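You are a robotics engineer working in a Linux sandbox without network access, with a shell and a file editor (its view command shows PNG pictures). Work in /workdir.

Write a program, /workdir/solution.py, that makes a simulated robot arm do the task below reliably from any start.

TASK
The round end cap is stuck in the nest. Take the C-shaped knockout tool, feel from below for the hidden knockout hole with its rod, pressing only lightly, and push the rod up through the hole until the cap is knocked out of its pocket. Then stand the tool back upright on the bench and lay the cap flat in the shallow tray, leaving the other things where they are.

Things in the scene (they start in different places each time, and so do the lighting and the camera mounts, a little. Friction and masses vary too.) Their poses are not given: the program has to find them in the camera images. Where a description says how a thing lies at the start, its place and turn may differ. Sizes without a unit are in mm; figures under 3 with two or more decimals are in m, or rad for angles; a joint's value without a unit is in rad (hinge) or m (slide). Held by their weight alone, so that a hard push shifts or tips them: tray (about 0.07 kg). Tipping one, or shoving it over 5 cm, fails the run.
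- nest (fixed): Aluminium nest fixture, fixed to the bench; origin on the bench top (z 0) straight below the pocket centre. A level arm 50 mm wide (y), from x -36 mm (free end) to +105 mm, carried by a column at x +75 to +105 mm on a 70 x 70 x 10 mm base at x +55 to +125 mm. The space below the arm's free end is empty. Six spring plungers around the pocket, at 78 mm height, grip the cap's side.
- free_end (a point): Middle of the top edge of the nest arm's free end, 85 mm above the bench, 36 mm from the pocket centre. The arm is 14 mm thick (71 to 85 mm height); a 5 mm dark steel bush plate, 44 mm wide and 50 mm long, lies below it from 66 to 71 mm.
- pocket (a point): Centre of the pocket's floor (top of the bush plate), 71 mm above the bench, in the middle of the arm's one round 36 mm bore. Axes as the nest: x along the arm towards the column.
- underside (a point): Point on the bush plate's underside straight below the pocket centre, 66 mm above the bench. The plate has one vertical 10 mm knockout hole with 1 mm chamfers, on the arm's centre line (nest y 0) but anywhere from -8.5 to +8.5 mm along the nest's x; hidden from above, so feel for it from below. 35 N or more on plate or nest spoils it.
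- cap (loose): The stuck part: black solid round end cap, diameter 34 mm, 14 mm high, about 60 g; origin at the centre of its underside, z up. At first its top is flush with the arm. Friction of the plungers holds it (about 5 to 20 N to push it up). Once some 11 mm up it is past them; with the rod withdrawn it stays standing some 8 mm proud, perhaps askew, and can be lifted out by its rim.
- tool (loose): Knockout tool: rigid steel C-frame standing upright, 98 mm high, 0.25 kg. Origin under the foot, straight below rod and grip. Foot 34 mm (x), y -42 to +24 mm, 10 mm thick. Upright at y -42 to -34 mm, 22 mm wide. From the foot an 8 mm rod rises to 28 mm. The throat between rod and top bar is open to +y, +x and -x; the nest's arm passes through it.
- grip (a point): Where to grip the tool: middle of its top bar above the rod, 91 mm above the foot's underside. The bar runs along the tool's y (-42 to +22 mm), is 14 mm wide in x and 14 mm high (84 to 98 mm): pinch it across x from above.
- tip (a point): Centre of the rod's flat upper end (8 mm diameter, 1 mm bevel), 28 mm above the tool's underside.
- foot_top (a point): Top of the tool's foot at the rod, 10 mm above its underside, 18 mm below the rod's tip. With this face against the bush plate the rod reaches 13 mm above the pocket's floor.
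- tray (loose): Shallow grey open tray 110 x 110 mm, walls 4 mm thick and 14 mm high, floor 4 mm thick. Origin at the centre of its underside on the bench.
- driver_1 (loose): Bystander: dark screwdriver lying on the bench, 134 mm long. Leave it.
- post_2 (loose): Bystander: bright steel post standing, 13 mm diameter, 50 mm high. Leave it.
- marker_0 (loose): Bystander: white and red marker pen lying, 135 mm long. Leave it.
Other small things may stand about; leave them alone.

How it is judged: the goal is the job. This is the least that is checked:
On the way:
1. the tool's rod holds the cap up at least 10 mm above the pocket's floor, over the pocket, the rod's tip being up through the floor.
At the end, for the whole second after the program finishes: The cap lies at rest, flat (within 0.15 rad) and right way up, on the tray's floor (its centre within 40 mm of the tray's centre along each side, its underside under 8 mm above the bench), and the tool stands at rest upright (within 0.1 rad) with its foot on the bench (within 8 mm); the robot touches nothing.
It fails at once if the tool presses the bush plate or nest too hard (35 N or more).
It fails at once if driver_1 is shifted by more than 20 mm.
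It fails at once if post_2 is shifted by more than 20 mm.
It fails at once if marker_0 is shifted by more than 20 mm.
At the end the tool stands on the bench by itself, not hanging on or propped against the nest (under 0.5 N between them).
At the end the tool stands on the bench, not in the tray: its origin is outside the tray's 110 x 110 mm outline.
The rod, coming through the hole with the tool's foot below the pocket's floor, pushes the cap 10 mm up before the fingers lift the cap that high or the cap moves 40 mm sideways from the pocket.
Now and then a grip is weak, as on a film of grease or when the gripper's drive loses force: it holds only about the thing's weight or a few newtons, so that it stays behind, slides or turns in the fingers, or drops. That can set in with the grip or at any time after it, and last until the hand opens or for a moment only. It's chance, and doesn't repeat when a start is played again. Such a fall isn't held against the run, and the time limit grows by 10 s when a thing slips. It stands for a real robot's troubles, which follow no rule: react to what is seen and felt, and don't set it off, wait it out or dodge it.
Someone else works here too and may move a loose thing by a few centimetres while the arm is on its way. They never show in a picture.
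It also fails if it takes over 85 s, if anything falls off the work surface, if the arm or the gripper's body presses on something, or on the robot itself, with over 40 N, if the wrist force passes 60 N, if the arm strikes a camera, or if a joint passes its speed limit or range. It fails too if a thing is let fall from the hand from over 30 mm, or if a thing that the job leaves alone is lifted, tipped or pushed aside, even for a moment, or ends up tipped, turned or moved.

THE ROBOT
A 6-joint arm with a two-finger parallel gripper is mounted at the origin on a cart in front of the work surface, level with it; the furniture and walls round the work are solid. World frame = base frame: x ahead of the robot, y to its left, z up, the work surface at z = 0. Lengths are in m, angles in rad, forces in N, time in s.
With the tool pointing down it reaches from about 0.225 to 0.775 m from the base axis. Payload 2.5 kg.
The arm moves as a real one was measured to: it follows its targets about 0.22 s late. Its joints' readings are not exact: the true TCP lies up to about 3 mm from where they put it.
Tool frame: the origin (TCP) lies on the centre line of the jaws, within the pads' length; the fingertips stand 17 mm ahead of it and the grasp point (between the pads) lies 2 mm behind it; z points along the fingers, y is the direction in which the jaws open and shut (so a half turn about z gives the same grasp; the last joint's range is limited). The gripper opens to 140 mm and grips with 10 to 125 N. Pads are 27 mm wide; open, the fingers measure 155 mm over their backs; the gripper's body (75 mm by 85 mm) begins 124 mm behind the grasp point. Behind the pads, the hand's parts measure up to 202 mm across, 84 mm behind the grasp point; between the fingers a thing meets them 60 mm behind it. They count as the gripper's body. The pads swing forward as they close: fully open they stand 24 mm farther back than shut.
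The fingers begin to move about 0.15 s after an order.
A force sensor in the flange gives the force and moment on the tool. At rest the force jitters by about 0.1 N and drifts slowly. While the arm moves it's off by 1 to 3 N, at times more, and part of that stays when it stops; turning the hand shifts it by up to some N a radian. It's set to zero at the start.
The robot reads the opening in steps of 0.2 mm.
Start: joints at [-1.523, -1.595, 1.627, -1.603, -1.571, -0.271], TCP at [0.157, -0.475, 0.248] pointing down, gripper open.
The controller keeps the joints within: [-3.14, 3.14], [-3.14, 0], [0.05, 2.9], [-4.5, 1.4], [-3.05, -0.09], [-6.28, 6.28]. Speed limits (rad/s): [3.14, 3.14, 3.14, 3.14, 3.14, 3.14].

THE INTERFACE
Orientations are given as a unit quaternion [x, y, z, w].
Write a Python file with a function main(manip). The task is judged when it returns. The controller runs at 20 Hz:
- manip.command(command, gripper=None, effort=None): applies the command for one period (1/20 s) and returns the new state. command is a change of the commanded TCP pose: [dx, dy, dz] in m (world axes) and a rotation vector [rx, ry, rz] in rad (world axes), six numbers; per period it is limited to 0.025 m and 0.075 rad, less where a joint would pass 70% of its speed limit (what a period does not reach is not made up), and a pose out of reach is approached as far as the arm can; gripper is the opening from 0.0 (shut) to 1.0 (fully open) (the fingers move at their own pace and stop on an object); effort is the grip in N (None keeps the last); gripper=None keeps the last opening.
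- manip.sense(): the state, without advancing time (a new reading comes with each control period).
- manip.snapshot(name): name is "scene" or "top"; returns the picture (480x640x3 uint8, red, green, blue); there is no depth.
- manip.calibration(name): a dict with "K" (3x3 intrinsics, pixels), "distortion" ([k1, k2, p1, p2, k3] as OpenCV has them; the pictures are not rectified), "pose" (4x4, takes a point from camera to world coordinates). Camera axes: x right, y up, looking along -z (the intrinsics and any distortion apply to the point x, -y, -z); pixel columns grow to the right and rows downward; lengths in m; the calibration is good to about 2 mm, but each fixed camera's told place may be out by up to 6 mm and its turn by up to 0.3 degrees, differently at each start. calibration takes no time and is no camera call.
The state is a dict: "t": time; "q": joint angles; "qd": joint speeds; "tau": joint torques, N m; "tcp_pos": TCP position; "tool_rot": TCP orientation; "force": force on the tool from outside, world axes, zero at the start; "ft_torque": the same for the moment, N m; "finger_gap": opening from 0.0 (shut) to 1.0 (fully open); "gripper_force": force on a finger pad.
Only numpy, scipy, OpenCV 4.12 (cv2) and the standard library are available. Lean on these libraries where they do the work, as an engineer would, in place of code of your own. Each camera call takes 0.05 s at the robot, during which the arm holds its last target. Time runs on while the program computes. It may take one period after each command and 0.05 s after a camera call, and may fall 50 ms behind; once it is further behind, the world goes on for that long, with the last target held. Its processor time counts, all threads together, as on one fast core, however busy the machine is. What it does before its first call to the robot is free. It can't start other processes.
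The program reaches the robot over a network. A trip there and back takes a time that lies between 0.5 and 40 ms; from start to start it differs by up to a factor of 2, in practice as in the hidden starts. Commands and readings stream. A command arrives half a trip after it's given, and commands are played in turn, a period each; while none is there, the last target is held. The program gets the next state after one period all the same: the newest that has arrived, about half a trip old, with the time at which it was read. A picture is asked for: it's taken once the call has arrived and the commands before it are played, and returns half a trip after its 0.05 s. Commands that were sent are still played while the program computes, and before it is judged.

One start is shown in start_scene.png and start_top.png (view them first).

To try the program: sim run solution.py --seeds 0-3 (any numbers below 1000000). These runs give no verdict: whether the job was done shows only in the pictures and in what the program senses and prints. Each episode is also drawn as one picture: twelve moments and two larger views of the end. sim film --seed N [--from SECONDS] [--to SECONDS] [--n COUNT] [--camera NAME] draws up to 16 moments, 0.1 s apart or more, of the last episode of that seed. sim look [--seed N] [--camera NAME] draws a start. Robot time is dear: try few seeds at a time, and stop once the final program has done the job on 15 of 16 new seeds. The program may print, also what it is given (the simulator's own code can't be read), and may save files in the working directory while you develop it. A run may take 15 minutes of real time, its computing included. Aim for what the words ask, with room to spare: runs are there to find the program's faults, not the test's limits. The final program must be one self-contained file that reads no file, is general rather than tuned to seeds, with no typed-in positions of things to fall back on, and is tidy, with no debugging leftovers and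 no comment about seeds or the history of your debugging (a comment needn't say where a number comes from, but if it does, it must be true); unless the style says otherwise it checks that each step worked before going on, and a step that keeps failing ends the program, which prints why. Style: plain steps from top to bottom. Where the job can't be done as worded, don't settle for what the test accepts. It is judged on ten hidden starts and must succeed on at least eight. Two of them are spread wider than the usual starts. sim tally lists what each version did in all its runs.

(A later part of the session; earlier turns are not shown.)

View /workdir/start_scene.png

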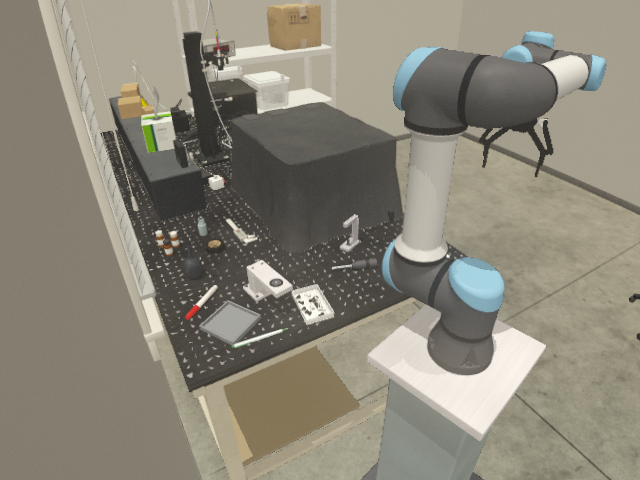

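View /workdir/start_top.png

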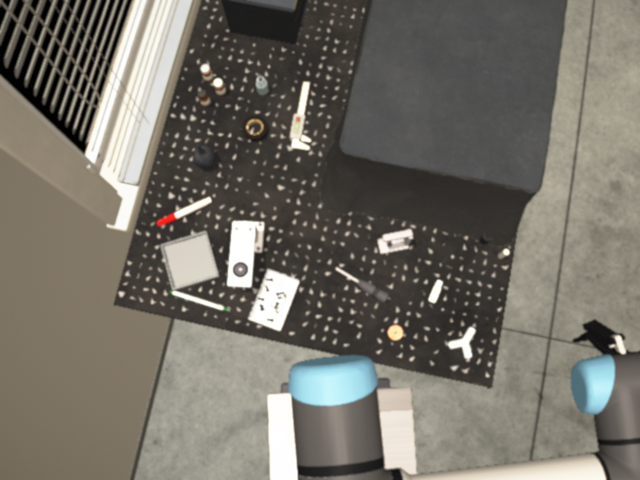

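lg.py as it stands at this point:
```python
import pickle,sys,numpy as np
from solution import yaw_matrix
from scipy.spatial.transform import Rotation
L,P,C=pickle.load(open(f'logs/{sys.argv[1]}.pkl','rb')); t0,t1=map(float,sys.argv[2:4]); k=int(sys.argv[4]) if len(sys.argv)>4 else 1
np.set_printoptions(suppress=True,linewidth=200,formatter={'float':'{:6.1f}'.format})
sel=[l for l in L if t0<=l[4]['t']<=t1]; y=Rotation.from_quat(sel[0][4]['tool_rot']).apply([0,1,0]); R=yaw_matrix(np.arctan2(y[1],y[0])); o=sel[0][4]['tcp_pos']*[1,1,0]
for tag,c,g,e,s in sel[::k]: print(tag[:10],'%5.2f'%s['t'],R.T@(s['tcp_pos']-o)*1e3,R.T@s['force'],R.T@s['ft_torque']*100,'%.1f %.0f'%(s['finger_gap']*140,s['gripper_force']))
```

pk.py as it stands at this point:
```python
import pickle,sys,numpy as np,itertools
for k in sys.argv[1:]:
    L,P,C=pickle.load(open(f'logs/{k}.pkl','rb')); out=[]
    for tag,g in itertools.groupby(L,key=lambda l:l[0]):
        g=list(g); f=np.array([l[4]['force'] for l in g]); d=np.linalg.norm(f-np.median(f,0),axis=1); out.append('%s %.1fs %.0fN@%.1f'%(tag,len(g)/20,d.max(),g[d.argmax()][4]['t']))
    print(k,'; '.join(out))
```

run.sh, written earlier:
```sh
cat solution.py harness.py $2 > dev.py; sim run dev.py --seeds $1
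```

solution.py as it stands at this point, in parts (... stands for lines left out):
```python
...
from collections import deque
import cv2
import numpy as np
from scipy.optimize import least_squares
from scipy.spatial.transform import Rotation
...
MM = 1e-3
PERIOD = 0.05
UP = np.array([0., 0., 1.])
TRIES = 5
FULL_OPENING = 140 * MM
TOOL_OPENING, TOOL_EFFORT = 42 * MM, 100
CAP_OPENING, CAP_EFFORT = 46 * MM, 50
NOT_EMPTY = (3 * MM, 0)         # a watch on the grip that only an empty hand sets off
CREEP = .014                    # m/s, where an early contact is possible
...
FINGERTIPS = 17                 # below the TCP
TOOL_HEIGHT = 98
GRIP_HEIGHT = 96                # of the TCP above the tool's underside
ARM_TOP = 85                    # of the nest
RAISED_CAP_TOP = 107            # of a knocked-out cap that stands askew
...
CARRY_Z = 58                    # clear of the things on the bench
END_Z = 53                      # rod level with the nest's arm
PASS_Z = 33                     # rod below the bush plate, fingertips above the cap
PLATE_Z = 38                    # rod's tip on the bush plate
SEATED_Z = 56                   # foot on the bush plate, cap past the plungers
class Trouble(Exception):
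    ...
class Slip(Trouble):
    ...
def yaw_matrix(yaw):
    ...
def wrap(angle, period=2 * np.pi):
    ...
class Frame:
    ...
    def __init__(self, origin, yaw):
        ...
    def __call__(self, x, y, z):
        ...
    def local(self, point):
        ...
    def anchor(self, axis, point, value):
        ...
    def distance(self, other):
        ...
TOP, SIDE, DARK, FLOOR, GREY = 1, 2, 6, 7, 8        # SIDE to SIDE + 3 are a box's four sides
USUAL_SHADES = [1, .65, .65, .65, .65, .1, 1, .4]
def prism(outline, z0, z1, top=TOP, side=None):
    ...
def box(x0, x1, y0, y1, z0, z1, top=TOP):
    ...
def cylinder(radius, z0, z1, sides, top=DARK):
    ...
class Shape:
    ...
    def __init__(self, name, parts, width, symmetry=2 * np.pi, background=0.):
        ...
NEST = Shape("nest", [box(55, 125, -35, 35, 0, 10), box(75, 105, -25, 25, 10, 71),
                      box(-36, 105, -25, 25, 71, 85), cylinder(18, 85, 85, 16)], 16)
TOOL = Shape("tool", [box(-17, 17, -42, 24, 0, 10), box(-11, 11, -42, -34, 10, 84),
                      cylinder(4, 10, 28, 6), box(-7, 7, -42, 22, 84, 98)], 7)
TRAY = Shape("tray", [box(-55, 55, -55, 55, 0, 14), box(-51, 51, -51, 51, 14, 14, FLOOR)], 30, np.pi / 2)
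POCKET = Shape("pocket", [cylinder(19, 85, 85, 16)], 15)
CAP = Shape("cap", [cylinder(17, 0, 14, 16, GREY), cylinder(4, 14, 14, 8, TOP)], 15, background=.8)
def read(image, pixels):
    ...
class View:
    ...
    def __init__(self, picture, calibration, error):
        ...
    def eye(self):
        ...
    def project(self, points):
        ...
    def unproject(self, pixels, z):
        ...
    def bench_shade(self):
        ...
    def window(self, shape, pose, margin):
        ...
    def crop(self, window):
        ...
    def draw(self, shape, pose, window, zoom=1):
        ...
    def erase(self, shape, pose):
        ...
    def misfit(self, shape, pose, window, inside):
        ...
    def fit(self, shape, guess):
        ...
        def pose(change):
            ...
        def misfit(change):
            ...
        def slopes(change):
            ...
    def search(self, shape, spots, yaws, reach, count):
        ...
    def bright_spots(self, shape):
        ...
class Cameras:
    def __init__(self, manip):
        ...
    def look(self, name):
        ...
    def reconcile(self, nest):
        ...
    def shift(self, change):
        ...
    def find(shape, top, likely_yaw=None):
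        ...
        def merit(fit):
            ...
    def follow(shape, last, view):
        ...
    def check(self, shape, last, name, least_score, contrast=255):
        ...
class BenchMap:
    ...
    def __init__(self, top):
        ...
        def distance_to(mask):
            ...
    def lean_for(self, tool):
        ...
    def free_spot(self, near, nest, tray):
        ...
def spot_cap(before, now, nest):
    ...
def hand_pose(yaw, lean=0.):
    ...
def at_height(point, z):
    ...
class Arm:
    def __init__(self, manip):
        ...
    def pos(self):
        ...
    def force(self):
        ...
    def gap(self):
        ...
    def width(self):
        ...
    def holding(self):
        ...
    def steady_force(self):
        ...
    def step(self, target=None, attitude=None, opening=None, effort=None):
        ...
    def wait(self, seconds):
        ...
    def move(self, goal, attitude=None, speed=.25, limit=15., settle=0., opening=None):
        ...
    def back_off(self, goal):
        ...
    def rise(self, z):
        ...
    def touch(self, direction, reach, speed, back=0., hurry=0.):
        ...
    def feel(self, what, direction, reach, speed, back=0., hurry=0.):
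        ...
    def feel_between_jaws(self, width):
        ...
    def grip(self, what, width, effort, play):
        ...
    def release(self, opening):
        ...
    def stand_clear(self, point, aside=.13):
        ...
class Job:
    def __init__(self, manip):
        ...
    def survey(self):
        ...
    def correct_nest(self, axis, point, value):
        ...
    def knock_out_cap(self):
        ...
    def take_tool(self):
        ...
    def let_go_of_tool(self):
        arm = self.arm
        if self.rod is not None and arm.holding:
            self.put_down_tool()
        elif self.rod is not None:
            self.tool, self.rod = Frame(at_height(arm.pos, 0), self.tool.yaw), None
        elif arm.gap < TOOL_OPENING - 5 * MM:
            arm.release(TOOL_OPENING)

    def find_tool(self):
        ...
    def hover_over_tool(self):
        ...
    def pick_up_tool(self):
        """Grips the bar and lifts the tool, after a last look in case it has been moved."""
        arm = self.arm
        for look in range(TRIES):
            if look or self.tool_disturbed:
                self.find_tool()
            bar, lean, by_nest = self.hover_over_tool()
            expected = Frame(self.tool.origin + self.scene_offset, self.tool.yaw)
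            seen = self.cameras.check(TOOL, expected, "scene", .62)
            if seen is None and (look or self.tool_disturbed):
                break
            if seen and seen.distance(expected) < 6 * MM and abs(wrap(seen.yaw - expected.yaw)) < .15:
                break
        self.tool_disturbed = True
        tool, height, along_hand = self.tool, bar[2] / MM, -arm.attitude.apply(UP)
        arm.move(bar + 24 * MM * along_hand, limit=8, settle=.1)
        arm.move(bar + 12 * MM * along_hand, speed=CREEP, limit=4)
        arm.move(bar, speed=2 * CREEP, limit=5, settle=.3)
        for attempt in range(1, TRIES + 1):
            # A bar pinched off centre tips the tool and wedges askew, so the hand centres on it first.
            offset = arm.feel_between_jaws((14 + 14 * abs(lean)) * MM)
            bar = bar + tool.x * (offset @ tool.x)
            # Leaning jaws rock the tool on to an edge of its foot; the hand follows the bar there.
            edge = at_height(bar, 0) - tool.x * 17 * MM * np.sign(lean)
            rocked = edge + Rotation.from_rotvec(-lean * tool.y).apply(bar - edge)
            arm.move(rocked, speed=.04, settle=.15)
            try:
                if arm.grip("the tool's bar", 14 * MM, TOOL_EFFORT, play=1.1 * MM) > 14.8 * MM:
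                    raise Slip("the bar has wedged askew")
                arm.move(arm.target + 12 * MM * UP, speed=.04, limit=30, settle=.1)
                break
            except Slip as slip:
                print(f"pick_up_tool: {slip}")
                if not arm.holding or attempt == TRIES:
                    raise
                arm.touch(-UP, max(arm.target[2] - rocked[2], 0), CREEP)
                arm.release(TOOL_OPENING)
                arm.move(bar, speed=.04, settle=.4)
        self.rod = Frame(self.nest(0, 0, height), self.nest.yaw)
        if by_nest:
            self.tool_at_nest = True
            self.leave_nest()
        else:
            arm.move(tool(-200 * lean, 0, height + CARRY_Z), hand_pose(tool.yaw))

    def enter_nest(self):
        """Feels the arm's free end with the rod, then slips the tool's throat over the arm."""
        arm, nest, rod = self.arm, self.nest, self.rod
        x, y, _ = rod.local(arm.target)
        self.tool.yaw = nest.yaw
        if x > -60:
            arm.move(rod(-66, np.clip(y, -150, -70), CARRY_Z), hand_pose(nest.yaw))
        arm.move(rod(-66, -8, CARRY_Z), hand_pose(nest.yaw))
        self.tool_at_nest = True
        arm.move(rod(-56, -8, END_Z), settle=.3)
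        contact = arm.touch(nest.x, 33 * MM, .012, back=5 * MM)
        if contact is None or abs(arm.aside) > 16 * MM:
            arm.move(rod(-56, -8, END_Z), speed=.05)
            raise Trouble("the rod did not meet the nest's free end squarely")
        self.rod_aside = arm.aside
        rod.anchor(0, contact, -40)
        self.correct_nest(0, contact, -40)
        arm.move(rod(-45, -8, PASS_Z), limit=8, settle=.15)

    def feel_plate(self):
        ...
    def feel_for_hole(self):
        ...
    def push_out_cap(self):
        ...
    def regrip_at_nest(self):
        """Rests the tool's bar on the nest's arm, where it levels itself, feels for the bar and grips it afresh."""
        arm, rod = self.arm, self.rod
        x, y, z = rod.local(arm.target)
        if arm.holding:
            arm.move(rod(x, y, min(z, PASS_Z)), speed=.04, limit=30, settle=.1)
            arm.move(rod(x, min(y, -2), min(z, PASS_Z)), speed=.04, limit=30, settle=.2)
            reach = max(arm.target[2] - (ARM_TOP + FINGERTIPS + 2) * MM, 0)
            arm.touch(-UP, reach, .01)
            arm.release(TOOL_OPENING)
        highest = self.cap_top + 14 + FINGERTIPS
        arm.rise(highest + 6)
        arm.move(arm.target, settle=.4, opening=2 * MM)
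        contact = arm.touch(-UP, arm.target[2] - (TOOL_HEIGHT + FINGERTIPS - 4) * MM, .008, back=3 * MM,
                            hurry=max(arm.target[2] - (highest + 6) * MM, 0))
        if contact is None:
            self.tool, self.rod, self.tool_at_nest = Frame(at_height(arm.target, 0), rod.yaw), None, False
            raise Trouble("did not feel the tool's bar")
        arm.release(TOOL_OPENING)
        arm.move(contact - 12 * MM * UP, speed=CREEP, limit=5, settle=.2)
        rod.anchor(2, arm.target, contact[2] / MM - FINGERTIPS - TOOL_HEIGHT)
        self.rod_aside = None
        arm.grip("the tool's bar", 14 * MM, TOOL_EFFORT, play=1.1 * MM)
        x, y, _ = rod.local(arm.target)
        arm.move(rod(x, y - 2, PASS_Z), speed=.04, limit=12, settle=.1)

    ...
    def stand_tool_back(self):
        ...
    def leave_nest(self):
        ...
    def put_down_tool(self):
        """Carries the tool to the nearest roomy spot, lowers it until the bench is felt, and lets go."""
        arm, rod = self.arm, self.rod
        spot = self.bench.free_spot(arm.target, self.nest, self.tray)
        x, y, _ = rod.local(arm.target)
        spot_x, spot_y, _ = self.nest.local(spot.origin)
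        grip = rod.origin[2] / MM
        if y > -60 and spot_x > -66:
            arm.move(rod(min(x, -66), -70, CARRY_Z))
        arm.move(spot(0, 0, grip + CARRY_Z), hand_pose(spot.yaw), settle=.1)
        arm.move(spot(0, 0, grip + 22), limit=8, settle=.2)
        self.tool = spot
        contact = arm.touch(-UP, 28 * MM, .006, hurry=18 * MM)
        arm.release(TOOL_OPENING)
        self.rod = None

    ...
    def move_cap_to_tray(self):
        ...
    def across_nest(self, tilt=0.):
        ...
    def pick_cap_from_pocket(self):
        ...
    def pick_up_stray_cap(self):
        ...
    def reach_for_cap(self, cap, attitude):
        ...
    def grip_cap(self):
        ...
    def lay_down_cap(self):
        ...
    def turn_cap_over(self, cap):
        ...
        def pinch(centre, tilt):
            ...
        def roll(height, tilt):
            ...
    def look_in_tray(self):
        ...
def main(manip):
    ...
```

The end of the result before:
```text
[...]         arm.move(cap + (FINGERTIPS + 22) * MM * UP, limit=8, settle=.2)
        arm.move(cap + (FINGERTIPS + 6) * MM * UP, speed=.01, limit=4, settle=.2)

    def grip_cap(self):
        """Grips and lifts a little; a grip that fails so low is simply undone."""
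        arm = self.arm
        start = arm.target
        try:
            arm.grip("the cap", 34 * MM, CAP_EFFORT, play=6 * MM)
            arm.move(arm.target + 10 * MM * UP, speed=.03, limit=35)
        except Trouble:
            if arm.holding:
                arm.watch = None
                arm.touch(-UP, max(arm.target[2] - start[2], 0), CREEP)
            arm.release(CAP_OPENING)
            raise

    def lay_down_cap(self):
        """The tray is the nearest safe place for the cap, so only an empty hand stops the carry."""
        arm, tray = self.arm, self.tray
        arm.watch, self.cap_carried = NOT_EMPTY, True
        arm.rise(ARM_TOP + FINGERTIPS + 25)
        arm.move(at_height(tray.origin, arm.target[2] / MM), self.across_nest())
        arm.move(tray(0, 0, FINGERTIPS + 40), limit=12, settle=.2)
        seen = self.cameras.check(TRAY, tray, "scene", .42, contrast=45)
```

```bash
cd /workdir; sed -n 868,960p solution.py; cat harness.py; cat f.py; cat run.sh
```

```text
            raise Trouble("the cap is not to be seen, unless it is in the pocket")
        self.reach_for_cap(cap, self.across_nest())
        self.grip_cap()

    def reach_for_cap(self, cap, attitude):
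        """Straddles a cap that lies flat with its underside's middle at `cap`."""
        arm = self.arm
        arm.move(at_height(cap, 160), attitude, speed=.4, opening=CAP_OPENING + 10 * MM)
        arm.move(cap + (FINGERTIPS + 22) * MM * UP, limit=8, settle=.2)
        arm.move(cap + (FINGERTIPS + 6) * MM * UP, speed=.01, limit=4, settle=.2)

    def grip_cap(self):
        """Grips and lifts a little; a grip that fails so low is simply undone."""
        arm = self.arm
        start = arm.target
        try:
            arm.grip("the cap", 34 * MM, CAP_EFFORT, play=6 * MM)
            arm.move(arm.target + 10 * MM * UP, speed=.03, limit=35)
        except Trouble:
            if arm.holding:
                arm.watch = None
                arm.touch(-UP, max(arm.target[2] - start[2], 0), CREEP)
            arm.release(CAP_OPENING)
            raise

    def lay_down_cap(self):
        """The tray is the nearest safe place for the cap, so only an empty hand stops the carry."""
        arm, tray = self.arm, self.tray
        arm.watch, self.cap_carried = NOT_EMPTY, True
        arm.rise(ARM_TOP + FINGERTIPS + 25)
        arm.move(at_height(tray.origin, arm.target[2] / MM), self.across_nest())
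        arm.move(tray(0, 0, FINGERTIPS + 40), limit=12, settle=.2)
        seen = self.cameras.check(TRAY, tray, "scene", .42, contrast=45)
        if seen and seen.distance(tray) > 10 * MM:
            self.tray = seen
            arm.move(seen(0, 0, FINGERTIPS + 40), settle=.2)
        contact = arm.feel("the tray's floor", -UP, 38 * MM, .008, hurry=17 * MM)
        arm.release(CAP_OPENING)

    def turn_cap_over(self, cap):
        """Rolls a face-down cap on to its rim and, with a second grip, on to its underside."""
        arm = self.arm

        def pinch(centre, tilt):
            attitude = self.across_nest(tilt)
            return centre - attitude.apply(UP) * FINGERTIPS * MM, attitude

        def roll(height, tilt):
            arm.move(*pinch(self.tray(0, 0, height), tilt), settle=.3)
            arm.feel("the tray's floor", -UP, 18 * MM, .008)
            arm.release(CAP_OPENING - 6 * MM)

        self.reach_for_cap(cap, self.across_nest(-.15))
        self.grip_cap()
        arm.move(*pinch(self.tray(0, 0, 30), -.15))
        roll(30, 1.2)
        arm.move(*pinch(self.tray(0, 0, 17), 0), settle=.2)
        self.grip_cap()
        roll(27, .9)
        arm.move(self.tray(0, 0, 150), self.across_nest())

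    def look_in_tray(self):
        """The middle of the cap's underside, if it lies well inside the tray, and whether it is face up."""
        self.arm.stand_clear(self.tray.origin, aside=.22)
        top = self.cameras.look("top")
        score, tray = self.cameras.follow(TRAY, self.tray, top)
        if score > .6:
            self.tray = tray
        score, cap = self.cameras.follow(CAP, Frame(self.tray(0, 0, 4), 0), top)
        middle = np.round(top.project(cap(0, 0, 14))[0]).astype(int)
        face = top.crop((middle - 4, middle + 5))
        if score < .65 or abs(self.tray.local(cap.origin)[:2]).max() > 37:
            return None, False
        return cap.origin, face[3:6, 3:6].max() > np.median(face) + 20          # the upper face has a light spot


def main(manip):
    job = Job(manip)
    for step in (job.survey, job.knock_out_cap, job.stand_tool_back, job.move_cap_to_tray):
        for _ in range(TRIES):
            try:
                step()
                break
            except Trouble as trouble:
                print(f"{step.__name__}: {trouble}")
        else:
            print(f"Giving up: {step.__name__} failed {TRIES} times.")
            return
    print("Done: the cap lies in the tray and the tool stands on the bench.")

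# ---- development harness
import pickle as _p, sys as _s, builtins as _b, traceback as _tb
FAULTS={}
_main = main; np.set_printoptions(legacy="1.25",suppress=True)
class _Spy:
    def __init__(s,m): s.m=m; s.log=[]; s.pics=[]; s.n=0; s.fault=None
    def tag(s):
        f=_s._getframe(2); names=[]
        while f: names.append(f.f_code.co_name); f=f.f_back
        return next((n for n in names if n not in('step','wait','move','touch','grip','release','rise','back_off','look','check','feel','stand_clear','<lambda>')),'')
    def command(s,c,g=None,e=None):
        tag=s.tag(); f=s.fault
        if f:
            s.n+= (tag==f[0]) or s.n>0
            k=s.n-int(f[1]*20)
            if k==1: _b.print('   >>> FAULT',f)
            if f[2]=='drop' and 0<k<=8: g=(s.log[-1][4]['finger_gap']+.08 if k==1 else None) if k<8 else 0.
            if f[2]=='weak' and k==1: e=10
            if f[2]=='slide' and 0<k<=f[3]+1: g,e=(15.2/140,10) if k<=f[3] else (0.,100)
        st=s.m.command(c,g,e)
        if f and f[2]=='slide' and 0<k<=f[3]+8: st=dict(st,finger_gap=s.log[-1][4]['finger_gap'],gripper_force=s.log[-1][4]['gripper_force'])
        s.log.append((s.tag(),np.array(c),g,e,st)); return st
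    def sense(s): return s.m.sense()
    def calibration(s,n): return s.m.calibration(n)
    def snapshot(s,n):
        im=s.m.snapshot(n); s.pics.append((s.tag(),n,s.m.sense()['t'],im)); return im
def main(manip):
    global print
    spy=_Spy(manip)
    def print(*a):
        _b.print('%5.1f'%(spy.log[-1][4]['t'] if spy.log else 0),*a)
    key='%d'%abs(round(manip.calibration('top')['pose'][0][3]*1e6))
    _b.print('log',key); spy.fault=FAULTS.get(key)
    try: _main(spy)
    except Exception: _b.print(_tb.format_exc()[-600:])
    finally:
        spy.snapshot('top'); spy.snapshot('scene')
        _p.dump((spy.log,spy.pics,{n:manip.calibration(n) for n in('top','scene')}),open(f'/workdir/logs/{key}.pkl','wb'))
FAULTS={'206228':('push_out_cap',2.0,'weak'),'204261':('put_down_tool',.5,'drop'),'205560':('push_out_cap',1.2,'drop')}
_ld=Job.lay_down_cap
def _fake(self):
    if abs(self.nest.origin[0]-.53)<.015 and abs(self.nest.origin[1]-.052)<.012 and not hasattr(self,'faked'):
        self.faked=1; print('>>> leaving the cap on the nest')
        a=self.arm; a.rise(127); a.move(self.nest(8,20,127),settle=.3); a.touch(-UP,.03,.01); a.release(.046)
        self.cap_in_pocket=True; self.pick_cap_from_pocket()
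    _ld(self)
Job.lay_down_cap=_fake
cat solution.py harness.py $2 > dev.py; sim run dev.py --seeds $1
```

```bash
cd /workdir; python3 - <<'E'
s=open('solution.py').read()
s=s.replace("        contact = arm.touch(-UP, 28 * MM, .006, hurry=18 * MM)\n","        arm.touch(-UP, 28 * MM, .006, hurry=18 * MM)\n")
s=s.replace("""        contact = arm.feel("the tray's floor", -UP, 38""","""        arm.feel("the tray's floor", -UP, 38""")
s=s.replace("        self.tool.yaw = nest.yaw\n","        self.tool = Frame(self.tool.origin, nest.yaw)\n")
open('solution.py','w').write(s)
import ast,collections
t=ast.parse(s)
for f in ast.walk(t):
    if isinstance(f,ast.FunctionDef):
        st={n.id for n in ast.walk(f) if isinstance(n,ast.Name) and isinstance(n.ctx,ast.Store)}|{a.arg for a in f.args.args}
        ld={n.id for n in ast.walk(f) if isinstance(n,ast.Name) and isinstance(n.ctx,ast.Load)}
        u=st-ld-{'_','self'}
        if u: print(f.name,u)
import re
names=[f.name for f in ast.walk(t) if isinstance(f,(ast.FunctionDef,ast.ClassDef))]+[n.id for a in t.body if isinstance(a,ast.Assign) for n in ast.walk(a) if isinstance(n,ast.Name) and isinstance(n.ctx,ast.Store)]
for n in names:
    if len(re.findall(r'\b'+n+r'\b',s))<2: print('unused',n)
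E
cat > f.py <<'E'
FAULTS={'205560':('push_out_cap',1.2,'drop')}
_li=Job.look_in_tray
def _fake(self):
    c,u=_li(self)
    if not hasattr(self,'faked') and self.arm.state['t']<60:
        self.faked=1; print('>>> pretending face down',u); return c,False
    print('look',c,u)
    return c,True
Job.look_in_tray=_fake
E
sh run.sh 3,7 f.py
```

```text
shift {'error'}
put_down_tool {'spot_y'}
unused main
unused __call__
seed 3: ran (45.3 s, 1.14 s of it while the program computed)
  peaks (forces smoothed over 0.04 s; joint_speed as a share of its limit): {'wrist_N': 28.86, 'joint_speed': 0.33}; upsets: ['tool was moved 25 mm at 2.6 s']
  printed:
    log 205560
       >>> FAULT ('push_out_cap', 1.2, 'drop')
     24.6 knock_out_cap: the grip gave way (width 19.2 mm, 0 N)
     24.9 knock_out_cap: the grip gave way (width 0.5 mm, 0 N)
     25.4 knock_out_cap: met 19 N on the way, at [0.502 0.059 0.136]
     30.4 knock_out_cap: the grip gave way (width 12.8 mm, 63 N)
     43.8 knock_out_cap: did not feel the bush plate
     43.8 Giving up: knock_out_cap failed 5 times.
seed 7: ran (69.84 s, 1.43 s of it while the program computed)
  peaks (forces smoothed over 0.04 s; joint_speed as a share of its limit): {'wrist_N': 12.4, 'joint_speed': 0.7}
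  printed:
    log 205358
     50.1 >>> pretending face down True
     68.2 look [0.50742145 0.23782685 0.004     ] False
     68.2 Done: the cap lies in the tray and the tool stands on the bench.
seed 3 drawn, picture: /workdir/pics/film_67_3.png
seed 7 drawn, picture: /workdir/pics/film_67_7.png
2 run
```

View /workdir/pics/film_67_3.png

```bash
cd /workdir; sed -i 's/spot_x, spot_y, _ = self.nest.local(spot.origin)/spot_x = self.nest.local(spot.origin)[0]/' solution.py; python3 lg.py 205560 24 33 3; sim film --seed 3 --from 24 --to 33 --n 16 --camera scene
```

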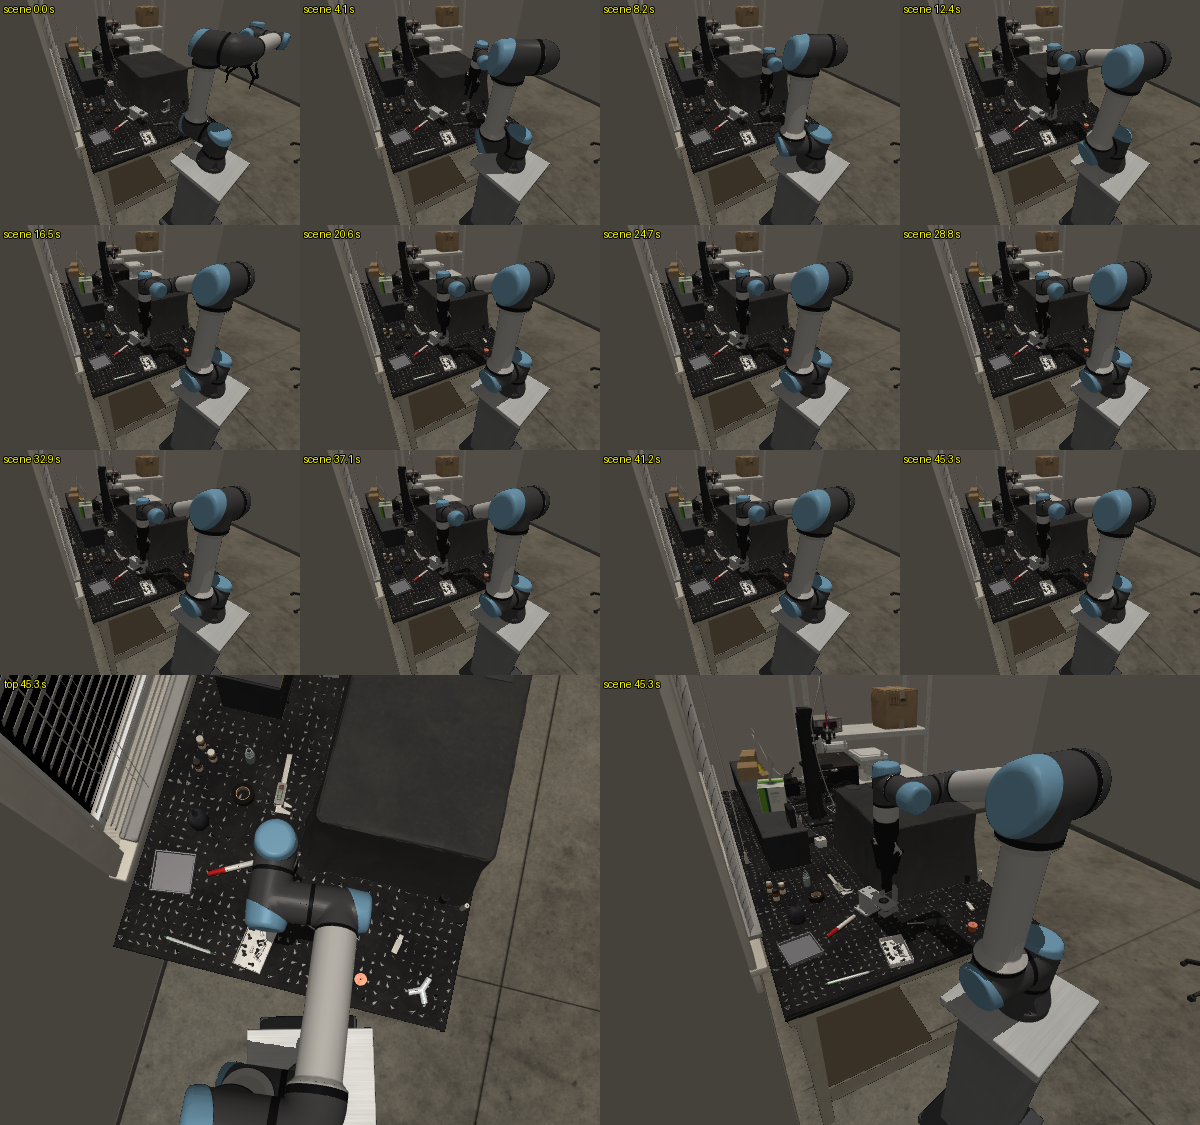

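```text
push_out_c 24.00 [   0.0    0.0  136.9] [  -0.2    0.4   -3.0] [  -3.0    0.8    0.5] 9.0 100
push_out_c 24.15 [  -0.0    0.0  137.5] [  -0.0    0.4   -3.3] [  -4.1    0.5    0.4] 9.0 100
push_out_c 24.30 [  -0.0    0.0  138.1] [   0.2    0.1   -3.0] [  -4.7    0.0    0.2] 9.0 100
push_out_c 24.45 [   0.0   -0.0  138.8] [  -0.1    0.6   -3.3] [  -3.8    0.5    0.7] 9.0 100
regrip_at_ 24.60 [  -0.1    0.0  139.8] [  -0.4    0.5   -0.4] [  -0.2    0.7    0.6] 20.2 0
regrip_at_ 24.75 [  -0.2    0.0  139.9] [  -0.1    0.5   -0.4] [   0.1    0.4    0.0] 20.2 0
regrip_at_ 24.90 [  -0.2    0.1  136.6] [  -0.3    0.4   -0.1] [   0.5    0.8    0.3] 8.2 0
regrip_at_ 25.05 [  -1.0    0.0  133.2] [   0.7   -2.1   21.7] [ -82.2  -39.4    0.4] 0.0 11
regrip_at_ 25.20 [  -1.7   -0.0  133.1] [   0.8   -1.4   20.7] [ -72.4  -17.7    0.2] 0.8 11
regrip_at_ 25.35 [  -0.7   -0.3  135.0] [  -0.3    0.8   -0.7] [   0.1   -0.5    0.4] 2.0 0
regrip_at_ 25.50 [  -0.8   -0.4  136.5] [  -0.1    0.7   -0.8] [  -0.5    1.0    0.3] 2.0 0
regrip_at_ 25.65 [  -0.8   -0.4  137.0] [  -0.2    0.6   -0.8] [  -0.9    0.7    0.7] 2.0 0
regrip_at_ 25.80 [  -0.8   -0.4  137.1] [  -0.3    0.6   -0.8] [  -0.1   -0.0    0.3] 2.0 0
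regrip_at_ 25.95 [  -0.8   -0.4  137.2] [  -0.3    0.4   -0.9] [   0.2    1.5    0.5] 2.0 0
regrip_at_ 26.10 [  -0.8   -0.4  137.2] [  -0.4    0.6   -1.0] [  -0.6    0.8    1.1] 2.0 0
regrip_at_ 26.25 [  -0.8   -0.4  136.6] [  -0.2    0.5   -0.7] [   0.1   -0.3    0.4] 2.0 0
regrip_at_ 26.40 [  -0.8   -0.4  135.0] [  -0.4    0.7   -0.3] [   0.6    0.8    0.2] 2.0 0
regrip_at_ 26.55 [  -1.2   -0.5  133.6] [   0.3   -0.4   11.5] [ -47.1  -24.2    0.7] 2.0 6
regrip_at_ 26.70 [  -1.3   -0.5  134.1] [  -0.1    0.1    3.0] [ -17.3    1.2   -0.2] 2.0 2
regrip_at_ 26.85 [  -1.0   -0.4  135.9] [  -0.4    0.8   -0.8] [   0.2    0.3    0.7] 2.0 0
regrip_at_ 27.00 [  -1.0   -0.4  136.8] [  -0.5    0.9   -0.7] [  -0.6    1.2    0.4] 2.0 0
regrip_at_ 27.15 [  -1.0   -0.4  137.1] [  -0.5    0.9   -0.8] [   0.4    1.1    0.5] 7.9 0
regrip_at_ 27.30 [  -1.0   -0.4  137.1] [  -0.2    0.9   -0.9] [  -0.0    0.3    0.5] 19.8 0
regrip_at_ 27.45 [  -1.0   -0.5  137.2] [  -0.2    0.8   -0.9] [   0.0    0.5   -0.2] 31.8 0
regrip_at_ 27.60 [  -1.0   -0.4  137.1] [  -0.4    1.0   -0.9] [  -0.3    0.6    0.8] 42.0 0
regrip_at_ 27.75 [  -1.0   -0.4  137.2] [  -0.1    1.1   -0.9] [   0.6    0.5   -0.8] 42.0 0
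regrip_at_ 27.90 [  -1.0   -0.4  136.9] [  -0.4    0.9   -0.9] [   0.1    1.4    0.3] 42.0 0
regrip_at_ 28.05 [  -1.0   -0.4  135.6] [   0.1    0.8   -0.6] [   0.0    0.1    0.3] 42.0 0
regrip_at_ 28.20 [  -1.0   -0.4  133.8] [  -0.3    1.0   -0.5] [   0.9    0.0    0.1] 42.0 0
regrip_at_ 28.35 [  -1.0   -0.4  131.8] [  -0.6    0.8   -0.1] [   0.4    1.4    0.6] 42.0 0
regrip_at_ 28.50 [  -1.0   -0.4  129.8] [  -0.5    0.4   -0.4] [   0.2    0.2    0.4] 42.0 0
regrip_at_ 28.65 [  -1.0   -0.4  127.7] [  -0.4    0.7   -0.6] [  -0.2    0.4    0.4] 42.0 0
regrip_at_ 28.80 [  -1.0   -0.4  125.7] [  -0.2    0.4    0.1] [  -1.3    0.8    0.2] 42.0 0
regrip_at_ 28.95 [  -1.0   -0.4  123.7] [  -0.5    1.0   -0.3] [  -0.2    0.6    0.7] 42.0 0
regrip_at_ 29.10 [  -1.0   -0.4  122.6] [  -0.4    0.6   -0.2] [  -0.6    0.4    1.1] 42.0 0
regrip_at_ 29.25 [  -1.0   -0.4  122.3] [  -0.3    0.2   -0.3] [  -0.4    0.3    0.5] 41.1 0
regrip_at_ 29.40 [  -1.0   -0.4  122.2] [  -0.2    0.3   -0.0] [  -0.5    0.4   -0.2] 32.2 0
regrip_at_ 29.55 [  -1.0   -0.4  122.2] [  -0.4    0.6   -0.3] [   0.3    0.6    0.5] 23.1 0
regrip_at_ 29.70 [  -1.0   -0.4  122.2] [  -0.4    0.5    0.4] [  -5.1  -26.8   -1.3] 14.1 1
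regrip_at_ 29.85 [  -1.0   -0.4  122.2] [  -0.1    0.4    0.8] [   5.5  -11.3   -0.2] 12.7 20
regrip_at_ 30.00 [  -1.1   -0.4  122.4] [   0.3   -0.2    4.7] [ -18.6  -38.4   -0.3] 9.0 73
regrip_at_ 30.15 [  -1.1   -0.4  122.6] [   0.2    0.6    1.9] [   5.7  -10.9    0.7] 7.0 102
regrip_at_ 30.30 [  -1.0   -0.5  122.8] [   0.1    0.5    0.4] [  -8.2  -11.8    0.2] 7.0 101
regrip_at_ 30.45 [  -0.9   -0.5  122.7] [  -0.3    0.9   -2.0] [  -0.5   -3.4    0.4] 9.6 63
regrip_at_ 30.60 [  -0.8   -0.4  123.2] [  -0.2    0.8   -2.7] [  -0.0    0.7    0.2] 9.8 62
regrip_at_ 30.75 [  -0.8   -0.2  124.1] [  -0.4    0.3   -2.7] [  -3.4    0.7   -0.0] 9.8 62
regrip_at_ 30.90 [  -0.8    1.0  124.5] [  -0.2    0.4   -2.6] [   1.8    0.2    1.0] 9.8 62
regrip_at_ 31.05 [  -0.8    1.7  124.5] [  -0.4    0.4   -2.6] [  -0.1    0.5    0.9] 9.8 62
regrip_at_ 31.20 [  -0.8    1.9  124.1] [  -0.5    0.2   -2.4] [  -0.5    0.8    0.1] 9.8 62
regrip_at_ 31.35 [  -0.8    2.0  123.0] [  -0.0    0.6   -3.0] [   0.7    1.1    0.4] 9.8 62
regrip_at_ 31.50 [  -1.3    2.0  122.2] [   0.6   -0.7    8.7] [ -33.5  -36.4   -0.4] 9.8 62
regrip_at_ 31.65 [  -0.8    2.0  122.9] [  -0.0    0.6   -2.5] [  -0.8    0.7   -0.0] 9.8 60
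regrip_at_ 31.80 [  -0.7    2.0  122.8] [  -0.3    0.9   -2.9] [   0.1    0.1    0.2] 9.8 60
regrip_at_ 31.95 [  -0.7    2.0  122.6] [  -0.5    0.8   -2.3] [   0.9   -2.8    0.6] 10.8 47
regrip_at_ 32.10 [  -0.8    2.0  122.7] [  -0.1    0.7   -0.4] [   0.5    0.8    0.5] 19.5 0
regrip_at_ 32.25 [  -0.8    2.0  122.7] [  -0.2    0.5   -0.5] [  -0.5    0.2   -0.0] 31.6 0
regrip_at_ 32.40 [  -0.8    2.0  122.7] [  -0.2    0.7   -0.3] [   0.5    0.5    0.6] 41.8 0
regrip_at_ 32.55 [  -0.8    2.0  122.7] [  -0.3    0.7   -0.6] [   0.5    0.0    0.2] 42.0 0
regrip_at_ 32.70 [  -0.8    2.0  122.7] [  -0.1    0.8   -0.4] [  -0.3    0.5    0.1] 42.0 0
regrip_at_ 32.85 [  -0.8    2.0  122.7] [   0.0    0.6   -0.5] [  -0.0   -0.0    0.3] 17.5 0
regrip_at_ 33.00 [  -0.9    2.0  122.8] [  -0.1    0.5    0.7] [  -4.6    0.1    1.0] 12.2 22
picture: /workdir/pics/part_2_3.png
```

```bash
cd /workdir; python3 lg.py 205560 33 44 4; python3 lg.py 205560 16 24 5
```

```text
regrip_at_ 33.00 [   0.0    0.0  122.8] [  -0.1    0.5    0.7] [  -4.6    0.1    1.0] 12.2 22
regrip_at_ 33.20 [  -0.0   -0.0  122.8] [   0.1    0.2    1.7] [  -9.5   -9.9   -0.4] 12.2 23
regrip_at_ 33.40 [  -0.2   -0.0  122.7] [  -0.1    0.5    2.0] [  -7.5   -7.3    0.6] 12.2 23
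regrip_at_ 33.60 [   0.1   -0.0  124.7] [  -0.1    0.6   -3.4] [  -1.7    1.2   -0.5] 12.2 22
regrip_at_ 33.80 [   0.1   -0.0  125.4] [  -0.2    0.5   -3.3] [   1.8   -1.7   -0.9] 13.2 12
regrip_at_ 34.00 [  -0.1   -0.0  125.8] [  -0.1    0.4   -0.9] [  -1.5    0.2    0.4] 26.0 0
regrip_at_ 34.20 [  -0.1   -0.0  125.8] [  -0.2    0.3   -1.1] [  -0.5   -0.4    0.2] 41.5 0
regrip_at_ 34.40 [  -0.1   -0.0  125.8] [  -0.1    0.3   -1.1] [  -0.0    0.5    0.1] 42.0 0
regrip_at_ 34.60 [  -0.1   -0.0  125.2] [  -0.4    0.3   -1.0] [  -0.3    0.4    0.1] 42.0 0
regrip_at_ 34.80 [  -0.1   -0.0  123.1] [  -0.2    0.3   -0.5] [  -0.6    1.3    1.1] 42.0 0
regrip_at_ 35.00 [  -0.1   -0.0  120.4] [  -0.5    0.7   -0.4] [   0.3    0.4    0.3] 42.0 0
regrip_at_ 35.20 [  -0.1   -0.0  117.7] [  -0.4    0.6   -0.3] [   0.2    0.2    0.4] 42.0 0
regrip_at_ 35.40 [  -0.1   -0.0  115.0] [  -0.1    0.4    0.1] [  -0.3   -0.0    0.0] 42.0 0
regrip_at_ 35.60 [  -0.1   -0.0  112.3] [  -0.3    0.8   -0.2] [   0.5    1.8    1.2] 42.0 0
regrip_at_ 35.80 [  -0.1   -0.0  111.1] [  -0.6    0.9   -0.0] [   1.3    1.5    1.0] 42.0 0
regrip_at_ 36.00 [  -0.1   -0.0  110.9] [  -0.8    0.5    0.1] [   0.4    1.2   -0.3] 35.2 0
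regrip_at_ 36.20 [  -0.1   -0.0  110.8] [  -0.7    0.5   -0.2] [   0.3    0.9    0.6] 23.1 0
regrip_at_ 36.40 [  -0.1    0.0  110.9] [  -0.0    0.7    1.8] [  -2.5  -15.6    1.0] 12.6 20
regrip_at_ 36.60 [  -0.2    0.0  111.0] [   0.5    0.0    8.0] [ -11.9  -45.5   -0.2] 10.1 56
regrip_at_ 36.80 [  -0.3    0.0  111.3] [  -1.3    0.8    1.5] [   5.2   30.9    1.4] 7.0 101
regrip_at_ 37.00 [  -0.1   -0.0  111.4] [  -0.3    0.9   -1.3] [   1.9    9.8    0.9] 7.0 101
regrip_at_ 37.20 [   0.1   -0.0  111.5] [  -0.6    0.1   -3.1] [  -6.0   -0.3    0.1] 7.0 100
regrip_at_ 37.40 [   0.1    0.3  115.6] [  -0.8    0.6   -3.0] [  -4.8    1.8    0.6] 7.0 100
regrip_at_ 37.60 [   0.1    0.9  122.5] [  -0.3    1.1   -3.3] [  -3.9    1.4    0.7] 7.0 100
regrip_at_ 37.80 [   0.0    1.5  129.9] [   0.0    0.3   -2.7] [  -4.3    0.3   -0.3] 7.0 100
feel_plate 38.00 [   0.5    1.9  134.6] [  -0.0    0.4   -3.2] [  -3.5    3.7   -0.2] 7.0 100
feel_plate 38.20 [   4.2    1.9  135.6] [  -0.3    1.3   -2.7] [  -3.6   -1.7    0.0] 7.0 100
feel_plate 38.40 [   6.4    1.9  135.8] [  -0.6    1.0   -3.4] [  -2.9   -0.0    0.2] 7.0 100
feel_plate 38.60 [   6.8    1.1  135.8] [  -0.6    1.0   -3.0] [  -2.5    1.3   -0.1] 7.0 100
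feel_plate 38.80 [   6.9   -0.8  135.8] [  -0.4    1.0   -2.8] [  -3.0    0.4    1.0] 7.0 100
feel_plate 39.00 [   6.9   -2.9  135.8] [  -0.1    0.9   -2.8] [  -3.7    1.1   -0.0] 7.0 100
feel_plate 39.20 [   6.9   -5.1  135.8] [  -0.6    1.1   -2.4] [  -2.5    1.5    1.2] 7.0 100
feel_plate 39.40 [   6.9   -7.3  135.8] [  -0.5    0.6   -2.8] [  -3.7    0.8   -0.1] 7.0 100
feel_plate 39.60 [   6.9   -9.5  135.8] [  -0.1    1.0   -2.8] [  -2.8   -0.3    0.2] 7.0 100
feel_plate 39.80 [   6.9  -11.7  135.8] [  -0.0    1.3   -2.6] [  -2.9    0.6    0.8] 7.0 100
feel_plate 40.00 [   6.9  -13.0  135.8] [   0.3    8.2   -4.2] [ 272.4    3.3    6.9] 7.0 100
feel_plate 40.20 [   7.0   -7.2  135.7] [   0.1    1.0   -2.6] [   1.5    1.1    0.7] 7.0 100
feel_plate 40.40 [   7.0   -4.0  135.7] [   0.0    0.6   -3.2] [  -2.1   -0.6    0.9] 7.0 100
feel_plate 40.60 [   6.9   -3.4  136.5] [  -0.0    0.6   -3.0] [  -3.1    1.8    0.3] 7.0 100
feel_plate 40.80 [   6.9   -3.3  136.9] [  -0.0    0.5   -2.9] [  -4.4    0.4   -0.4] 7.0 100
feel_plate 41.00 [   6.9   -3.3  137.6] [  -0.2    0.6   -2.8] [  -4.4    1.1    0.5] 7.0 100
feel_plate 41.20 [   6.9   -3.3  138.4] [  -0.3    0.7   -3.2] [  -3.7    1.3    0.2] 7.0 100
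feel_plate 41.40 [   6.9   -3.3  139.2] [  -0.3    0.4   -3.4] [  -4.4    1.9    0.5] 7.0 100
feel_plate 41.60 [   6.9   -3.3  140.0] [  -0.6    0.3   -3.6] [  -4.2    0.0    0.2] 7.0 100
feel_plate 41.80 [   6.9   -3.3  140.8] [  -0.4    0.6   -3.2] [  -3.5    0.9    0.3] 7.0 100
feel_plate 42.00 [   6.9   -3.3  141.6] [   0.1    0.9   -2.9] [  -3.4    1.6    0.0] 7.0 100
feel_plate 42.20 [   6.9   -3.3  142.4] [  -0.1    1.0   -3.4] [  -2.8    0.9   -0.2] 7.0 100
feel_plate 42.40 [   6.9   -3.3  143.2] [  -0.1    0.0   -3.5] [  -4.4    0.7    0.3] 7.0 100
feel_plate 42.60 [   6.9   -3.3  144.0] [  -0.3    0.4   -3.7] [  -4.5    1.1    1.1] 7.0 100
feel_plate 42.80 [   6.9   -3.3  144.8] [  -0.4    0.6   -3.4] [  -4.7    1.6    0.7] 7.0 100
feel_plate 43.00 [   6.9   -3.3  145.6] [  -0.0    0.5   -3.8] [  -4.1    0.8   -0.2] 7.0 100
feel_plate 43.20 [   6.9   -3.3  146.4] [  -0.4    0.4   -3.2] [  -4.5    0.9   -0.4] 7.0 100
feel_plate 43.40 [   6.9   -3.3  147.2] [   0.1    0.9   -3.0] [  -3.7    0.2   -0.0] 7.0 100
feel_plate 43.60 [   6.9   -3.3  148.0] [  -0.1    0.6   -3.1] [  -3.1    1.1    0.4] 7.0 100
feel_plate 43.80 [   6.9   -3.3  148.5] [  -0.1    0.6   -5.7] [  -0.9   18.5   -0.8] 7.0 100
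feel_plate 16.00 [   0.0    0.0  128.8] [  -0.3    1.0   -3.1] [  -3.0    0.5   -0.0] 9.0 100
feel_plate 16.25 [  -7.2    0.0  128.8] [   0.3    0.6   -2.3] [  -2.6    0.2    0.3] 9.0 100
feel_plate 16.50 [ -14.5    0.0  128.8] [   0.4    0.6   -3.0] [  -4.8    1.8   -0.5] 9.0 100
feel_plate 16.75 [ -18.5   -0.0  128.8] [   0.5    0.9   -3.3] [  -2.6    0.9   -0.4] 9.0 100
feel_plate 17.00 [ -19.0   -1.3  128.8] [   0.3    0.5   -2.9] [  -3.5    0.6    0.9] 9.0 100
feel_plate 17.25 [ -19.1   -3.8  128.8] [  -0.3    0.6   -3.0] [  -3.9    1.5   -0.2] 9.0 100
feel_plate 17.50 [ -19.1   -6.5  128.8] [  -0.0    0.8   -3.1] [  -3.3    0.9    0.6] 9.0 100
feel_plate 17.75 [ -19.1   -9.3  128.8] [  -0.6    0.9   -2.8] [  -4.2    0.5    0.7] 9.0 100
feel_plate 18.00 [ -19.1  -12.0  128.8] [  -0.6    0.8   -2.9] [  -2.8    1.6    0.2] 9.0 100
feel_plate 18.25 [ -19.1  -14.8  128.8] [  -0.7    1.5   -2.8] [  -3.2    1.1    1.2] 9.0 100
feel_plate 18.50 [ -19.1  -17.3  128.8] [  -0.7    4.5   -3.8] [ 108.6    3.7    4.6] 9.0 100
feel_plate 18.75 [ -19.1  -13.6  128.7] [  -0.2    0.8   -3.5] [   0.7    0.8    0.1] 9.0 100
feel_plate 19.00 [ -19.0   -8.7  128.7] [  -0.3    0.5   -3.3] [  -1.7    0.2    0.1] 9.0 100
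feel_plate 19.25 [ -19.1   -8.0  129.6] [  -0.2    0.6   -2.9] [  -3.2    0.9    0.4] 9.0 100
feel_plate 19.50 [ -19.1   -7.9  130.2] [   0.0    0.9   -3.1] [  -3.5    0.0   -0.0] 9.0 100
feel_plate 19.75 [ -19.1   -7.9  131.2] [  -0.3    0.5   -2.9] [  -3.3    1.0    0.5] 9.0 100
feel_plate 20.00 [ -19.1   -7.9  132.2] [  -0.2   -0.1   -2.4] [  -4.4    0.9    0.4] 9.0 100
feel_plate 20.25 [ -19.1   -7.9  133.2] [  -0.0    0.6   -3.2] [  -3.4   -0.3    0.7] 9.0 100
feel_plate 20.50 [ -19.1   -7.9  134.2] [   0.1    0.3   -3.5] [  -4.8    0.8   -0.7] 9.0 100
feel_plate 20.75 [ -18.9   -8.0  134.8] [  -0.5    0.8  -10.2] [   4.9   32.4    1.1] 9.0 100
feel_plate 21.00 [ -18.9   -8.0  134.0] [  -0.4    0.4   -3.2] [  -3.6    1.6    0.5] 9.0 100
feel_for_h 21.25 [ -18.9   -8.0  133.8] [  -0.3    0.8   -3.2] [  -3.2    0.9    0.0] 9.0 100
feel_for_h 21.50 [ -18.8   -8.0  134.7] [  -0.6    0.8   -5.5] [  -1.2    8.2    0.3] 9.0 100
feel_for_h 21.75 [ -18.7   -8.0  134.8] [  -0.6    0.8   -7.5] [   3.3   12.2    1.4] 9.0 100
feel_for_h 22.00 [ -19.3   -8.0  134.8] [  -0.1    0.6   -7.7] [  -2.8  -15.1   -0.6] 9.0 100
feel_for_h 22.25 [ -20.5   -8.0  134.8] [   0.3    0.4   -7.7] [  -2.9  -14.3   -0.1] 9.0 100
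feel_for_h 22.50 [ -21.8   -8.0  134.8] [   0.3    0.6   -7.1] [  -4.0  -11.2   -0.8] 9.0 100
feel_for_h 22.75 [ -23.2   -8.0  135.0] [  -0.2    0.5   -4.5] [  -4.9    0.4   -0.4] 9.0 100
feel_for_h 23.00 [ -24.8   -8.0  134.8] [  -0.4    0.7   -3.1] [  -3.7    2.1   -0.1] 9.0 100
push_out_c 23.25 [ -25.4   -7.9  134.4] [  -0.4    0.3   -3.0] [  -4.0    1.4   -0.0] 9.0 100
push_out_c 23.50 [ -25.5   -7.9  135.0] [  -0.7    0.7   -3.5] [  -3.6    0.8    0.4] 9.0 100
push_out_c 23.75 [ -25.5   -7.9  135.9] [  -0.3    0.2   -3.2] [  -2.7    2.2    0.4] 9.0 100
push_out_c 24.00 [ -25.5   -7.9  136.9] [  -0.2    0.4   -3.0] [  -3.0    0.8    0.5] 9.0 100
```

```bash
cd /workdir; python3 - <<'E'
s=open('solution.py').read()
s=s.replace("""        x, y, z = rod.local(arm.target)
        if arm.holding:
            arm.move(rod(x, y, min(z, PASS_Z)), speed=.04, limit=30, settle=.1)""","""        x, y, z = rod.local(arm.target)
        highest = self.cap_top + 14 + FINGERTIPS            # of the TCP, with shut fingers on the resting bar
        if arm.holding:
            arm.move(rod(x, y, min(z, PASS_Z)), speed=.04, limit=30, settle=.1)""")
s=s.replace("""            arm.release(TOOL_OPENING)
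        highest = self.cap_top + 14 + FINGERTIPS
""","""            arm.release(TOOL_OPENING)
            highest = max(highest, arm.target[2] / MM + FINGERTIPS - 3)
""")
s=s.replace("TRIES = 5","TRIES = 8")
open('solution.py','w').write(s)
E
cat > f.py <<'E'
FAULTS={'205560':('push_out_cap',1.2,'drop')}
E
sh run.sh 3 f.py; python3 pk.py 205560
```

```text
seed 3: stopped at 85.00 s: out of time (85.0 s, 1.29 s of it while the program computed)
  peaks (forces smoothed over 0.04 s; joint_speed as a share of its limit): {'wrist_N': 27.87, 'joint_speed': 0.33}; upsets: ['tool was moved 25 mm at 2.6 s']
  printed:
    log 205560
       >>> FAULT ('push_out_cap', 1.2, 'drop')
     24.6 knock_out_cap: the grip gave way (width 19.2 mm, 0 N)
     25.0 knock_out_cap: the grip gave way (width 0.5 mm, 0 N)
     25.5 knock_out_cap: met 18 N on the way, at [0.502 0.06  0.136]
     40.8 knock_out_cap: did not feel the knockout hole
seed 3 drawn, picture: /workdir/pics/film_68_3.png
1 run
205560 hover_over_tool 2.0s 2N@3.2; find_tool 1.1s 2N@4.2; hover_over_tool 1.1s 2N@5.7; pick_up_tool 2.1s 1N@6.5; feel_between_jaws 0.8s 0N@9.1; pick_up_tool 1.9s 12N@9.6; enter_nest 4.2s 8N@14.7; feel_plate 5.7s 8N@18.6; feel_for_hole 2.1s 4N@22.9; push_out_cap 1.4s 2N@24.6; regrip_at_nest 13.2s 31N@25.1; feel_plate 6.0s 8N@40.0
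```

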